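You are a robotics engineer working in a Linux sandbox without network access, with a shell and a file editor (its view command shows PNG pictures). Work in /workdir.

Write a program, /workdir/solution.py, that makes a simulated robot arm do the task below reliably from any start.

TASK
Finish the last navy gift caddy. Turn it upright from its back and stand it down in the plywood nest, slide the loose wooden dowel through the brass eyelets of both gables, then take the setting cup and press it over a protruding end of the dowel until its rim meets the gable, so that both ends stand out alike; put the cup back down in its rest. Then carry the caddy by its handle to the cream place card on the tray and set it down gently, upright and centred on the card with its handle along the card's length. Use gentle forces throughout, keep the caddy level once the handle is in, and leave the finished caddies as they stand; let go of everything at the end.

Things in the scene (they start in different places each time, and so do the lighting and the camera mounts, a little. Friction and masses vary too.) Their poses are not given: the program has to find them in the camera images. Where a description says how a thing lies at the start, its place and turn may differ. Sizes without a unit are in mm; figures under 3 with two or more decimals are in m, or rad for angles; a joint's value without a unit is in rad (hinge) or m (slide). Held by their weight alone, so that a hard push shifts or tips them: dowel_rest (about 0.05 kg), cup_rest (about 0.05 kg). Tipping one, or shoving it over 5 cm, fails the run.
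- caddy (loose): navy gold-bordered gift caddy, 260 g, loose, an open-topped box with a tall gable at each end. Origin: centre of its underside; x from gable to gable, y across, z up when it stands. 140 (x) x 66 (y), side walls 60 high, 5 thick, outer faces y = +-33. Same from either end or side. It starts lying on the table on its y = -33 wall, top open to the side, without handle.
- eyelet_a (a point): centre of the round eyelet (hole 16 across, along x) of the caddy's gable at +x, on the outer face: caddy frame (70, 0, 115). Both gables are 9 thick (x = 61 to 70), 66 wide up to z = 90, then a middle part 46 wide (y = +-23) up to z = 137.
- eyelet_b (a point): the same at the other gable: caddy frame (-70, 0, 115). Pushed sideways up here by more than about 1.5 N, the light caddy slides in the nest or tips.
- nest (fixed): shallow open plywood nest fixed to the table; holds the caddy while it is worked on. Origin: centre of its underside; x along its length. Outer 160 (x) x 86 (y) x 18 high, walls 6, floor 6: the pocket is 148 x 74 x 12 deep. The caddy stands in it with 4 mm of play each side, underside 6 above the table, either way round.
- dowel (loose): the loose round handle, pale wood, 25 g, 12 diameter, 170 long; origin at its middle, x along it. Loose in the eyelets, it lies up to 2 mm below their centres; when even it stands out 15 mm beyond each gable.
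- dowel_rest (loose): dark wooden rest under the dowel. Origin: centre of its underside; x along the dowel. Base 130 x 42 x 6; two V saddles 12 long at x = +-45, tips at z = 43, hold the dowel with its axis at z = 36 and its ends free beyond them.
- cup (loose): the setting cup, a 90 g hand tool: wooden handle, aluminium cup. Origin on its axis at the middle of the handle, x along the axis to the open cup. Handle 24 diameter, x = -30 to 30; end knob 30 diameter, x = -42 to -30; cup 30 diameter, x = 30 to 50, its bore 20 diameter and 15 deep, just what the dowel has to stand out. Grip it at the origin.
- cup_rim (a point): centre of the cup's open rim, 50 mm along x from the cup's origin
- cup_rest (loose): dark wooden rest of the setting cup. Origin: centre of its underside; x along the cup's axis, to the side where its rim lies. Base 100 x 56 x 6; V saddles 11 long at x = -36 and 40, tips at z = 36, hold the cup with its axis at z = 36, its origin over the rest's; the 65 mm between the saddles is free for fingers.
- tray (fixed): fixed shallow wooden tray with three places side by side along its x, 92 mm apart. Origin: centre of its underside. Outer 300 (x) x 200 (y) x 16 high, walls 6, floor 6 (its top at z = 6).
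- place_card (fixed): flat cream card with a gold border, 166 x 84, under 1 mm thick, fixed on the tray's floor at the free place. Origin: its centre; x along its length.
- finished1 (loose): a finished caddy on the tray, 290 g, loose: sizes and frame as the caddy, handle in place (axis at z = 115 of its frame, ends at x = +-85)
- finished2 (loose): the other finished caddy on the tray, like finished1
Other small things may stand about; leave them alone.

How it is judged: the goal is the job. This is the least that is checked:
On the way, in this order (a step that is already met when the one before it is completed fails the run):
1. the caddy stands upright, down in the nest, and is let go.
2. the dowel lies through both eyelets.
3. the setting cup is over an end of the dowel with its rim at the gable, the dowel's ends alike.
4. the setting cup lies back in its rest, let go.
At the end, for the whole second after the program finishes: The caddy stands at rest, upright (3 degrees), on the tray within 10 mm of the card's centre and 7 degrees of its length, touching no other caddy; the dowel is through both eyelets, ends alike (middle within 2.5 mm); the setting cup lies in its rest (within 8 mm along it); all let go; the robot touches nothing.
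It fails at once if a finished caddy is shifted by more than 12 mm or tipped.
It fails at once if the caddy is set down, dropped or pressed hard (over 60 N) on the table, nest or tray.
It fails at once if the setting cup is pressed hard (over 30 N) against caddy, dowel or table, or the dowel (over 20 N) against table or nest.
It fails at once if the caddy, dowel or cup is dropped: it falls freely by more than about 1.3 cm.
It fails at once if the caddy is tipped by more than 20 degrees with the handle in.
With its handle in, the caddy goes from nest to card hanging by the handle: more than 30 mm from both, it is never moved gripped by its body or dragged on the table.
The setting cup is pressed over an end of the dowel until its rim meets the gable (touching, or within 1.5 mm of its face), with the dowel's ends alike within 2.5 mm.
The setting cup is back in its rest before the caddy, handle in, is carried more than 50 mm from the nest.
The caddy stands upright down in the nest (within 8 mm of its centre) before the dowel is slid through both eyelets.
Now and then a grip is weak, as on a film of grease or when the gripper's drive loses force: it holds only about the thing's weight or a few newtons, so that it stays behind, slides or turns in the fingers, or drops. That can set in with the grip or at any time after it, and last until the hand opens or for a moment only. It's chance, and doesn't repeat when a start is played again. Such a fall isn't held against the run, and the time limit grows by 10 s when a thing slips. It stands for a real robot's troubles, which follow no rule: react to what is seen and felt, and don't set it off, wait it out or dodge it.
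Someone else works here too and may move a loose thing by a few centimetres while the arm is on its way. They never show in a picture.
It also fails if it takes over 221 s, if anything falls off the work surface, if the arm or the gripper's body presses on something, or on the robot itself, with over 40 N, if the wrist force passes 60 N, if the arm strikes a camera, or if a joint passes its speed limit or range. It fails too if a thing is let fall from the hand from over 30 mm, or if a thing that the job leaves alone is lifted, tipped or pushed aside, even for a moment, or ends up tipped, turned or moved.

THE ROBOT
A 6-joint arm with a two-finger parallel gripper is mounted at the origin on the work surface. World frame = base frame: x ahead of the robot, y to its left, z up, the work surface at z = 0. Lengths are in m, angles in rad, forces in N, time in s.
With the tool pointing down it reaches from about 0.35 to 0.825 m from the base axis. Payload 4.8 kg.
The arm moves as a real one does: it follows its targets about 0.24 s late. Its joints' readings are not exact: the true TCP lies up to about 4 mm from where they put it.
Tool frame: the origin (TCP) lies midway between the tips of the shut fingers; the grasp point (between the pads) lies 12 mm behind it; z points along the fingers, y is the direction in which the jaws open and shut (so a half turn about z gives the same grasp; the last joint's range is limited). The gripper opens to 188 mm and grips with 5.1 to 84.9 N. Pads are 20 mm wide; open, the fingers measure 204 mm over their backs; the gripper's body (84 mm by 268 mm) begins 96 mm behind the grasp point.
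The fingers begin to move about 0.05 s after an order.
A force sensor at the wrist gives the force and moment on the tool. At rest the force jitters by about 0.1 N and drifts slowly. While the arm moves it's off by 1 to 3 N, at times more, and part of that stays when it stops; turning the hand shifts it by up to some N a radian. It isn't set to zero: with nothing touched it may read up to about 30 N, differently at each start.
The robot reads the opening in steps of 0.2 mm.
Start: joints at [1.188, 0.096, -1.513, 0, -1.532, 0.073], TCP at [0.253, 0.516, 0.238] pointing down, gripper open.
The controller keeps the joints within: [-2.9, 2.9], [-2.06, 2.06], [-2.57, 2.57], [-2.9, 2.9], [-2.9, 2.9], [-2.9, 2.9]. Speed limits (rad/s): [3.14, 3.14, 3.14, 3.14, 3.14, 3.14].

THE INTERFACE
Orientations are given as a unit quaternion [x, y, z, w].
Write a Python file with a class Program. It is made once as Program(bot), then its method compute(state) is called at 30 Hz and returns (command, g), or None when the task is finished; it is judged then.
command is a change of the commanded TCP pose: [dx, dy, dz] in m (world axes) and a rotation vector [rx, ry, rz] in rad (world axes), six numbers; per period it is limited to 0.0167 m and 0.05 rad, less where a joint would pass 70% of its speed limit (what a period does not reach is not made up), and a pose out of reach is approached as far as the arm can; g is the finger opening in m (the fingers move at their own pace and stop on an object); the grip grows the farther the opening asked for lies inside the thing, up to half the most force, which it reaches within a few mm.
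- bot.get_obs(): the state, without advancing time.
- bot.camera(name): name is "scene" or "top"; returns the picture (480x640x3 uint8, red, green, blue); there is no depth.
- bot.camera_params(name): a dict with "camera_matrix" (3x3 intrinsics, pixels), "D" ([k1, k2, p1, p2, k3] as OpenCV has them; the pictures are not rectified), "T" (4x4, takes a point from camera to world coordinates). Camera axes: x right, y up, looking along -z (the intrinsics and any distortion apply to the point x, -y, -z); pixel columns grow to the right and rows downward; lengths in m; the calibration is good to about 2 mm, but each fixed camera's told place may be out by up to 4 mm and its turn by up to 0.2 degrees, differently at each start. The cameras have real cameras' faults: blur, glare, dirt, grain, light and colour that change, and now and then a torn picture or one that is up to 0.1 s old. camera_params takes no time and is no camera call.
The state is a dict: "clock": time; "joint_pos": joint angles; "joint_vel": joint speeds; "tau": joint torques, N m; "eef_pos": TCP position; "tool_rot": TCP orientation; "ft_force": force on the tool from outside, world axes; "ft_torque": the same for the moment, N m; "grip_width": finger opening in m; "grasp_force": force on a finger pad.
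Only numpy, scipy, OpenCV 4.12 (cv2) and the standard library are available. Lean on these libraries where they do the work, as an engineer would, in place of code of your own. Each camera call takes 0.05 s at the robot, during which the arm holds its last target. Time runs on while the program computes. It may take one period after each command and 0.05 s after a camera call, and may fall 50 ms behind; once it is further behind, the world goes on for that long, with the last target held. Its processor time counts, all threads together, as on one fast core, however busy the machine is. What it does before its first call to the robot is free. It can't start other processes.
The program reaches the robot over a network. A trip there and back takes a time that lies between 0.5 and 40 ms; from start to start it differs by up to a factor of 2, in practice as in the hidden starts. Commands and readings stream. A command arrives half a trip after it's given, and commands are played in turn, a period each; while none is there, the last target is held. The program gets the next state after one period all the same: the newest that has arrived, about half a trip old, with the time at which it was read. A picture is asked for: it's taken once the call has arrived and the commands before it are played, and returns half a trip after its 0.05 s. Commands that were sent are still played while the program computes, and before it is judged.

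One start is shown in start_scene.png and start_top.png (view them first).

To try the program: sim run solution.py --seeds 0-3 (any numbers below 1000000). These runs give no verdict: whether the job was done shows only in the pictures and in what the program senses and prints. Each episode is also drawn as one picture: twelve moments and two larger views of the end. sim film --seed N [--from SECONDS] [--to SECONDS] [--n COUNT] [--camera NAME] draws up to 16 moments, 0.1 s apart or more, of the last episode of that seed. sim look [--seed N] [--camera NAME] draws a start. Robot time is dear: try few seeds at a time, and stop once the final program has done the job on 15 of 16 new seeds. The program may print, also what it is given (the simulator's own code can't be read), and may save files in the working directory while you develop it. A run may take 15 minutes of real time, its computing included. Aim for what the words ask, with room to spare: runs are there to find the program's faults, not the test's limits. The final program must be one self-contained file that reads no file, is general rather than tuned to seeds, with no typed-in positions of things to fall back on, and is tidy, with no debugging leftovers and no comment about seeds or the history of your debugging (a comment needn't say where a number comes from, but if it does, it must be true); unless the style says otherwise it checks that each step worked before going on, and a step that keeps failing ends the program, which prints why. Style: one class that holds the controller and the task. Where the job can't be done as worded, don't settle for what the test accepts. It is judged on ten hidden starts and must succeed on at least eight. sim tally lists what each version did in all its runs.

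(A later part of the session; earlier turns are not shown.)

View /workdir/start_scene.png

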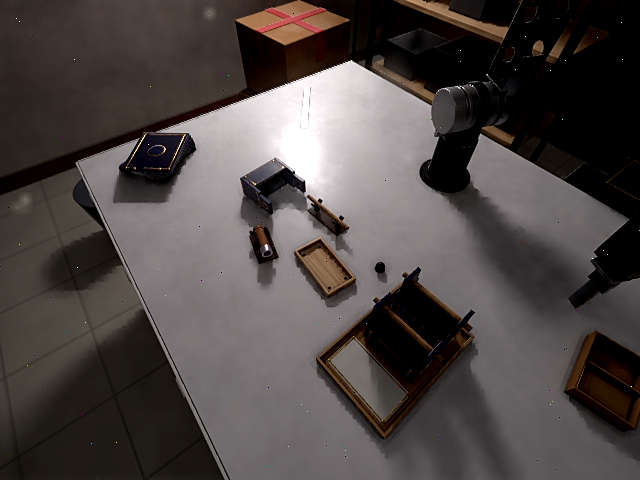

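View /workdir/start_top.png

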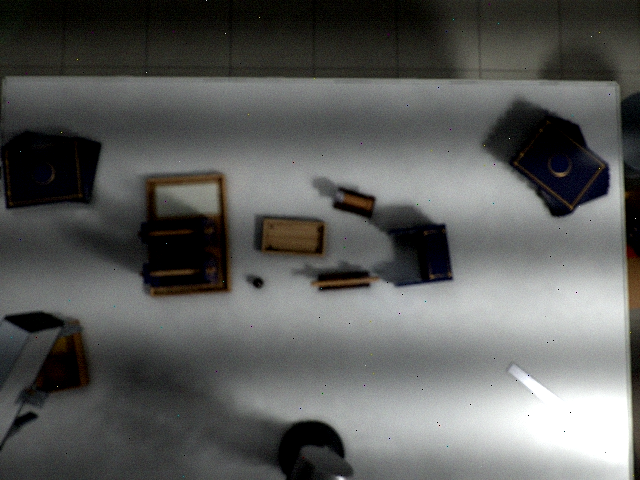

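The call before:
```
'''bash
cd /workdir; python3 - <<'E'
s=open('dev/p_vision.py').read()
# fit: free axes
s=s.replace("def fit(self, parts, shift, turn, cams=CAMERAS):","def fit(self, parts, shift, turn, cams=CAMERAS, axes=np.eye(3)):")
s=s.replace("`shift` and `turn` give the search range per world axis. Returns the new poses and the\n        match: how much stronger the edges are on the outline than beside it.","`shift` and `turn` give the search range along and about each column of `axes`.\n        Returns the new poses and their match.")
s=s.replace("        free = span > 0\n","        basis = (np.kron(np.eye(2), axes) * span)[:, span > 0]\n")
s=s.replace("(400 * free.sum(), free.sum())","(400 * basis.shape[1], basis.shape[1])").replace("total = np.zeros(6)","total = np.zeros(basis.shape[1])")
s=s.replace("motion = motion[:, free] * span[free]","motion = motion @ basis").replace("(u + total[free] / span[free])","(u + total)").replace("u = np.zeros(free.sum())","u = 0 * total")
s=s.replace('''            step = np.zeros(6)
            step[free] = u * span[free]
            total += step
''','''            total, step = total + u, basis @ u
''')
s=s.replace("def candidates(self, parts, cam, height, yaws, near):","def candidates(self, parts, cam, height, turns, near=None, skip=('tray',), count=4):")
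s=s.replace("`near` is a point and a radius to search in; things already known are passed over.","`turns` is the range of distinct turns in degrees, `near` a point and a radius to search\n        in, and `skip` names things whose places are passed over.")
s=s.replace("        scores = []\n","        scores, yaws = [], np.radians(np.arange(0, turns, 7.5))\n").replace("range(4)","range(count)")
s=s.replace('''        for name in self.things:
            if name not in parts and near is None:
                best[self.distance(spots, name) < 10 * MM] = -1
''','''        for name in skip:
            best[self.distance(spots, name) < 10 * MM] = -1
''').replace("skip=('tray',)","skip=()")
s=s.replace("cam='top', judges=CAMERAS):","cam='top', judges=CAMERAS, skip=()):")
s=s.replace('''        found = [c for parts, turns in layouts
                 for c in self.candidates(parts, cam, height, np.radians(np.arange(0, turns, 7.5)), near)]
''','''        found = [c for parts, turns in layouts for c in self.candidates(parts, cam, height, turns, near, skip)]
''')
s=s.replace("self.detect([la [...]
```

```text
seed 4: ran (132.02 s, 5.69 s of it while the program computed)
  peaks (forces smoothed over 0.04 s; joint_speed as a share of its limit): {'wrist_N': 10.48, 'joint_speed': 0.43}
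  printed:
    id 188479
      20.3 offset [ 3.13 -0.53  2.65]
      20.7 step turn_caddy
      24.6 confirm caddy 0.92 0.93 [-0.25 -0.32] 0.25
      37.2 stood [ 562.28 -322.74    0.25]
      41.2 caddy [(0.78, [562.0, -320.0, 0.0], 0)]
      41.2 caddy off [ 2.29 -0.39  0.    0.    0.   -5.72]
      41.2 step nest_caddy
      41.2 way 41.04 [ 0.55 -0.13]
      44.8 confirm caddy 0.72 0.72 [-0.26  0.05] 0.24
      55.3 seat [ 0.16 -0.17 -0.44 -0.18 -0.12  1.75]
      58.6 caddy [(0.59, [544.0, 52.0, 6.0], 0)]
      58.6 caddy off [-2.03 -0.37  0.    0.    0.    2.53]
      58.6 step thread_dowel
      61.8 confirm dowel 0.83 0.83 [-0.14 -0.56] -0.13
      68.0 in hand [ -3.03   0.19   0.76  -0.   -10.57  -0.  ]
      71.2 high -0.23 [-0.01  0.63  1.23]
      77.0 push True [22.76  0.26]
      83.1 push True [22.76  0.27]
      86.3 caddy [(0.57, [545.0, 52.0, 6.0], 0)]
      86.3 caddy off [-0.03 -0.49  0.    0.    0.    3.55]
      86.3 rod dowel [(0.63, [543.0, 41.0, 119.0])]
      86.3 dowel offset [-10.84   0.     0.  ] cup [ 0. -0. 36.]
      86.3 step press_cup
      90.6 confirm cup 0.98 0.98 [0.16 0.92] 0.03
      97.0 in hand [ -1.52  -0.18   0.05  -0.   -17.6    0.  ]
     101.7 rim at 0.95
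     102.5 press [-0.03 -0.31 -0.17]
     107.9 cup down [-0.06 -0.24 -0.24 -0.18 -0.2  -0.78]
     111.6 caddy [(0.56, [545.0, 54.0, 6.0], 0)]
     111.6 caddy off [ 1.81 -0.53  0.    0.    0.   -0.77]
     111.6 rod dowel [(0.59, [544.0, 54.0, 119.0])]
     111.6 rod cup [(0.51, [668.0, -134.0, 36.0])]
     111.6 dowel offset [0.28 0.   0.  ] cup [-0.23 -0.   36.  ]
     111.6 on card [-247.56   11.76    0.  ] [0.28 0.   0.  ]
     111.6 step deliver
     126.5 down [ 0.07  0.35 -0.59  1.07 -0.04  0.11]
     130.3 caddy [(0.53, [558.0, 301.0, 6.0], 0)]
     130.3 caddy off [ 0.13 -0.59  0.    0.    0.   -3.39]
     130.3 on card [ 0.13 -0.59  0.  ] [-0.18  0.    0.  ]
seed 5: ran (178.25 s, 8.89 s of it while the program computed)
  peaks (forces smoothed over 0.04 s; joint_speed as a share of its limit): {'wrist_N': 10.9, 'joint_speed': 0.59}
  printed:
    id 37733
      19.6 offset [1.33 0.06 2.77]
      19.9 step turn_caddy
      23.8 confirm caddy 0.69 0.69 [0.36 0.24] 0.01
      29.4 TROUBLE the grip on the caddy went weak
      33.3 caddy [(0.64, [456.0, -323.0, 33.0], 90), (0.64, [456.0, -323.0, 33.0], 90), (0.64, [456.0, -323.0, 33.0], 90), (0.26, [517.0, -259.0, 0.0], 0)]
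      33.3 caddy off [ 0.53  0.   -0.03  0.   -0.53 -0.  ]
      33.3 step turn_caddy
      37.5 confirm caddy 0.69 0.69 [0.38 0.24] 0.03
      50.2 stood [ 494.66 -294.14   -1.53]
      54.1 caddy [(0.81, [494.0, -293.0, 0.0], 0)]
      54.1 caddy off [ 1.48  0.12  0.    0.    0.   -3.76]
      54.1 step nest_caddy
      54.1 way 36.5 [ 0.51 -0.2 ]
      58.7 confirm caddy 0.82 0.82 [0.63 1.  ] 0.26
      62.2 TROUBLE the grip on the caddy went weak
      66.1 caddy [(0.82, [493.0, -294.0, -0.0], 0), (0.82, [493.0, -294.0, 0.0], 0), (0.36, [470.0, -313.0, 33.0], 90), (0.82, [493.0, -294.0, 0.0], 0)]
      66.1 caddy off [-0.1   1.21 -0.   -0.   -0.   -0.52]
      66.1 step nest_caddy
      66.1 way 36.04 [ 0.51 -0.2 ]
      80.8 seat [ 0.42  0.35  0.02  0.19 -0.83  2.68]
      84.2 caddy [(0.58, [577.0, 68.0, 6.0], 0)]
      84.2 caddy off [-1.12 -1.46  0.    0.    0.    4.3 ]
      84.2 step thread_dowel
      87.3 confirm dowel 0.9 0.9 [ 0.1  -0.27] 0.09
      93.7 in hand [ 2.29 -0.45 -0.29 -0.   16.43  0.  ]
      97.1 high -0.94 [-0.18  0.29  2.71]
     103.0 push True [22.71  0.27]
     109.1 push True [22.6   0.07]
     112.5 caddy [(0.54, [577.0, 68.0, 6.0], 0)]
     112.5 caddy off [ 0.  -1.5  0.   0.   0.   3.9]
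     112.5 rod dowel [(0.58, [574.0, 58.0, 119.0])]
     112.5 dowel offset [-10.6   0.    0. ] cup [ 0.  0. 36.]
     112.5 step press_cup
     116.7 confirm cup 0.72 0.69 [ 0.34 -0.54] 0.01
     123.0 in hand [  3.42   0.7   -7.01   0.   266.4   -0.  ]
     123.0 TROUBLE the cup has shifted in the fingers
     123.9 cup in hand [ 0.    0.   -0.01 -0.   -2.91 -0.  ]
     127.7 cup down [ 0.14  0.06 12.99  1.2  -0.01 -2.08]
     131.9 caddy [(0.54, [577.0, 68.0, 6.0], 0)]
     131.9 caddy off [-0.04 -1.5   0.    0.    0.    4.7 ]
     131.9 rod dowel [(0.54, [574.0, 58.0, 119.0])]
     131.9 rod cup [(0.57, [663.0, -127.0, 36.0])]
     131.9 dowel offset [-10.02   0.     0.  ] cup [ 1.23  0.   36.  ]
     131.9 step press_cup
     136.6 confirm cup 0.7 0.62 [0.32 0.19] 0.07
     142.9 in hand [ 1.97  0.29  0.28 -0.   32.67 -0.  ]
     147.4 rim at 0.67
     148.2 press [-0.07 -0.45  0.04]
     153.4 cup down [ 0.02  0.31 -0.14  1.06 -0.26 -0.85]
     157.1 caddy [(0.53, [577.0, 69.0, 6.0], 0)]
     157.1 caddy off [ 1.11 -1.55  0.    0.    0.    2.18]
     157.1 rod dowel [(0.5, [576.0, 69.0, 119.0])]
     157.1 rod cup [(0.56, [663.0, -127.0, 36.0])]
     157.1 dowel offset [0.2 0.  0. ] cup [ 0.18  0.   36.  ]
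     157.1 on card [-277.43   65.8     0.  ] [0.2 0.  0. ]
     157.1 step deliver
     172.5 down [ 0.05  0.05 -0.25 -0.01 -0.6   0.61]
     176.5 caddy [(0.46, [626.0, 350.0, 6.0], 0)]
     176.5 caddy off [ 0.2  -1.17  0.    0.    0.   -4.42]
     176.5 on card [ 0.2  -1.17  0.  ] [-0.58  0.    0.  ]
seed 6: ran (146.21 s, 6.12 s of it while the program computed)
  peaks (forces smoothed over 0.04 s; joint_speed as a share of its limit): {'wrist_N': 9.36, 'joint_speed': 0.5}
  printed:
    id 85172
      19.9 offset [0.67 0.28 3.04]
      20.2 step turn_caddy
      24.2 confirm caddy 0.79 0.79 [-0.08  0.58] -0.21
      36.9 stood [ 478.06 -319.71   -1.32]
      40.8 caddy [(0.83, [479.0, -319.0, 0.0], 0)]
      40.8 caddy off [-0.38 -0.88  0.    0.    0.   -3.99]
      40.8 step nest_caddy
      40.8 way 11.34 [ 0.57 -0.07]
      45.2 confirm caddy 0.81 0.8 [-0.3   0.01] -0.22
      56.0 seat [ 0.16  0.07  0.36 -0.15 -0.75  2.34]
      59.6 caddy [(0.58, [643.0, 10.0, 6.0], 0)]
      59.6 caddy off [-0.69 -0.36  0.    0.    0.    2.26]
      59.6 step thread_dowel
      62.9 confirm dowel 0.99 0.99 [0.3  0.62] -0.23
      66.0 TROUBLE the grip on the dowel went weak
      69.7 caddy [(0.59, [643.0, 10.0, 6.0], 0)]
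      69.7 caddy off [ 0.03 -0.41  0.    0.    0.    1.41]
      69.7 rod dowel [(0.84, [434.0, -88.0, 36.0]), (-0.02, [643.0, 12.0, 119.0]), (0.68, [436.0, -88.0, 39.0]), (0.08, [316.0, 210.0, 24.0]), (0.63, [439.0, -104.0, 39.0]), (0.34, [550.0, 398.0, 126.0]), (0.32, [458.0, 403.0, 126.0])]
      69.7 dowel offset [-112.54  201.53  -83.  ] cup [ 0.  0. 36.]
      69.7 step thread_dowel
      73.3 confirm dowel 1.01 1.0 [0.34 0.01] 0.02
      79.9 in hand [  0.7   -0.88   0.92   0.   -11.47  -0.  ]
      83.3 high -0.81 [-0.09  0.45  1.74]
      89.0 push True [22.51  0.35]
      95.1 push True [22.5   0.26]
      98.5 caddy [(0.52, [643.0, 11.0, 6.0], 0)]
      98.5 caddy off [ 0.35 -0.51  0.    0.    0.    1.35]
      98.5 rod dowel [(0.64, [642.0, 1.0, 119.0])]
      98.5 dowel offset [-9.66 -0.    0.  ] cup [ 0.  0. 36.]
      98.5 step press_cup
     102.6 confirm cup 0.88 0.88 [ 0.35 -0.93] -0.23
     108.8 in hand [ 3.62 -0.35 -0.04  0.   47.33 -0.  ]
     113.7 rim at 2.15
     114.5 press [-0.01 -0.49 -0.44]
     119.6 cup down [-0.08  0.03 -0.1   0.11  0.37 -0.4 ]
     123.3 caddy [(0.53, [643.0, 12.0, 6.0], 0)]
     123.3 caddy off [ 0.88 -0.24  0.    0.    0.    3.72]
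     123.3 rod dowel [(0.63, [643.0, 12.0, 119.0])]
     123.3 rod cup [(0.73, [654.0, -197.0, 36.0])]
     123.3 dowel offset [0.66 0.   0.  ] cup [-1.22  0.   36.  ]
     123.3 on card [321.46 271.12   0.  ] [0.66 0.   0.  ]
     123.3 step deliver
     141.0 down [-0.03  0.19 -1.4   0.18 -0.11  0.42]
     144.5 caddy [(0.54, [369.0, 331.0, 6.0], 0)]
     144.5 caddy off [0.24 0.18 0.   0.   0.   1.  ]
     144.5 on card [-0.24 -0.18  0.  ] [-0.18  0.    0.  ]
seed 7: ran (194.45 s, 9.6 s of it while the program computed)
  peaks (forces smoothed over 0.04 s; joint_speed as a share of its limit): {'wrist_N': 10.44, 'joint_speed': 0.45}
  printed:
    id 45045
      21.0 offset [3.55 1.11 2.67]
      21.3 step turn_caddy
      25.1 confirm caddy 0.74 0.74 [0.47 0.48] 0.12
      37.8 stood [ 536.92 -296.18   -1.62]
      41.8 caddy [(0.87, [536.0, -296.0, 0.0], 0)]
      41.8 caddy off [1.21 0.46 0.   0.   0.   2.73]
      41.8 step nest_caddy
      41.8 way 30.84 [ 0.54 -0.22]
      45.4 confirm caddy 0.81 0.81 [0.28 0.57] 0.1
      56.2 seat [ 0.35  0.28 -0.22  0.67 -0.21  4.18]
      59.5 caddy [(0.58, [551.0, 25.0, 6.0], 0)]
      59.5 caddy off [-0.51 -0.99  0.    0.    0.   -3.44]
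      59.5 step thread_dowel
      62.5 confirm dowel 0.99 0.99 [-0.31 -0.08] -0.0
      69.0 in hand [ 4.45 -0.17  0.51  0.    9.42 -0.  ]
      72.2 high -1.16 [-0.06  0.39  1.62]
      78.0 push True [22.77  0.2 ]
      84.1 push True [23.08  0.34]
      87.2 caddy [(0.54, [551.0, 25.0, 6.0], 0)]
      87.2 caddy off [ 0.11 -1.12  0.    0.    0.   -1.93]
      87.2 rod dowel [(0.68, [552.0, 14.0, 119.0])]
      87.2 dowel offset [-11.16   0.     0.  ] cup [ 0.  0. 36.]
      87.2 step press_cup
      91.5 confirm cup 0.97 0.97 [-0.02  0.05] 0.28
      97.6 in hand [  1.16   0.44  -6.89  -0.   197.27  -0.  ]
      97.6 TROUBLE the cup has shifted in the fingers
      98.5 cup in hand [ 0.    0.   -0.01 -0.   -2.97 -0.  ]
     102.3 cup down [ 0.25  0.1  11.54  1.02 -1.24 -0.9 ]
     106.5 caddy [(0.54, [551.0, 25.0, 6.0], 0)]
     106.5 caddy off [-0.01 -1.19  0.    0.    0.   -2.88]
     106.5 rod dowel [(0.69, [551.0, 14.0, 119.0])]
     106.5 rod cup [(0.66, [666.0, -154.0, 36.0]), (0.47, [670.0, -154.0, 52.0]), (0.43, [672.0, -172.0, 48.0])]
     106.5 dowel offset [-11.03   0.     0.  ] cup [ 0.93  0.   36.  ]
     106.5 step press_cup
     111.4 confirm cup 0.9 0.8 [-0.06 -0.02] 0.16
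     117.7 in hand [  0.61   0.16  -6.97   0.   180.56  -0.  ]
     117.7 TROUBLE the cup has shifted in the fingers
     118.5 cup in hand [ 0.    0.   -0.   -0.   -3.06 -0.  ]
     123.1 cup down [ 0.16  0.11  4.96  0.34 -0.8  -0.14]
     127.3 caddy [(0.54, [551.0, 25.0, 6.0], 0)]
     127.3 caddy off [ 0.   -1.04  0.    0.    0.   -1.11]
     127.3 rod dowel [(0.69, [551.0, 14.0, 119.0])]
     127.3 rod cup [(0.69, [666.0, -153.0, 36.0]), (0.48, [670.0, -153.0, 51.0]), (0.38, [674.0, -172.0, 48.0])]
     127.3 dowel offset [-10.94   0.     0.  ] cup [ 1.11  0.   36.  ]
     127.3 step press_cup
     132.2 confirm cup 0.9 0.8 [-0.02 -0.05] 0.38
     138.4 in hand [  0.63   0.43  -6.7   -0.   187.11   0.  ]
     138.4 TROUBLE the cup has shifted in the fingers
     139.2 cup in hand [ 0.    0.   -0.   -0.   -3.07 -0.  ]
     143.7 cup down [ 0.15  0.02  4.55 -0.06 -0.76  0.04]
     148.0 caddy [(0.54, [551.0, 25.0, 6.0], 0)]
     148.0 caddy off [-0.07 -1.3   0.    0.    0.   -4.51]
     148.0 rod dowel [(0.69, [551.0, 14.0, 119.0])]
     148.0 rod cup [(0.71, [667.0, -153.0, 36.0]), (0.63, [668.0, -149.0, 43.0]), (0.64, [670.0, -170.0, 43.0])]
     148.0 dowel offset [-10.85   0.     0.  ] cup [ 0.99 -0.   36.  ]
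     148.0 step press_cup
     152.9 confirm cup 0.89 0.81 [-0.03  0.12] 0.11
     159.2 in hand [ 1.24  0.29 -2.83 -0.   77.45  0.  ]
     163.9 rim at 0.41
     164.7 press [ 0.14 -0.47 -0.12]
     169.8 cup down [-0.04 -0.27 -0.42 -0.67 -0.31  0.  ]
     173.5 caddy [(0.53, [551.0, 27.0, 6.0], 0)]
     173.5 caddy off [ 2.11 -0.97  0.    0.    0.    3.14]
     173.5 rod dowel [(0.62, [550.0, 28.0, 119.0])]
     173.5 rod cup [(0.68, [667.0, -153.0, 36.0])]
     173.5 dowel offset [1.14 0.   0.  ] cup [ 0.18  0.   36.  ]
     173.5 on card [-269.48   89.21    0.  ] [1.14 0.   0.  ]
     173.5 step deliver
     188.7 down [-0.08 -0.44 -0.51 -0.19  0.13 -0.84]
     192.7 caddy [(0.46, [640.0, 296.0, 6.0], 0)]
     192.7 caddy off [-0.45 -1.32  0.    0.    0.    1.66]
     192.7 on card [-0.45 -1.32  0.  ] [0.36 0.   0.  ]
seed 4 drawn, picture: /workdir/pics/film_34_4.png
seed 5 drawn, picture: /workdir/pics/film_34_5.png
seed 6 drawn, picture: /workdir/pics/film_34_6.png
seed 7 drawn, picture: /workdir/pics/film_34_7.png
4 run
```

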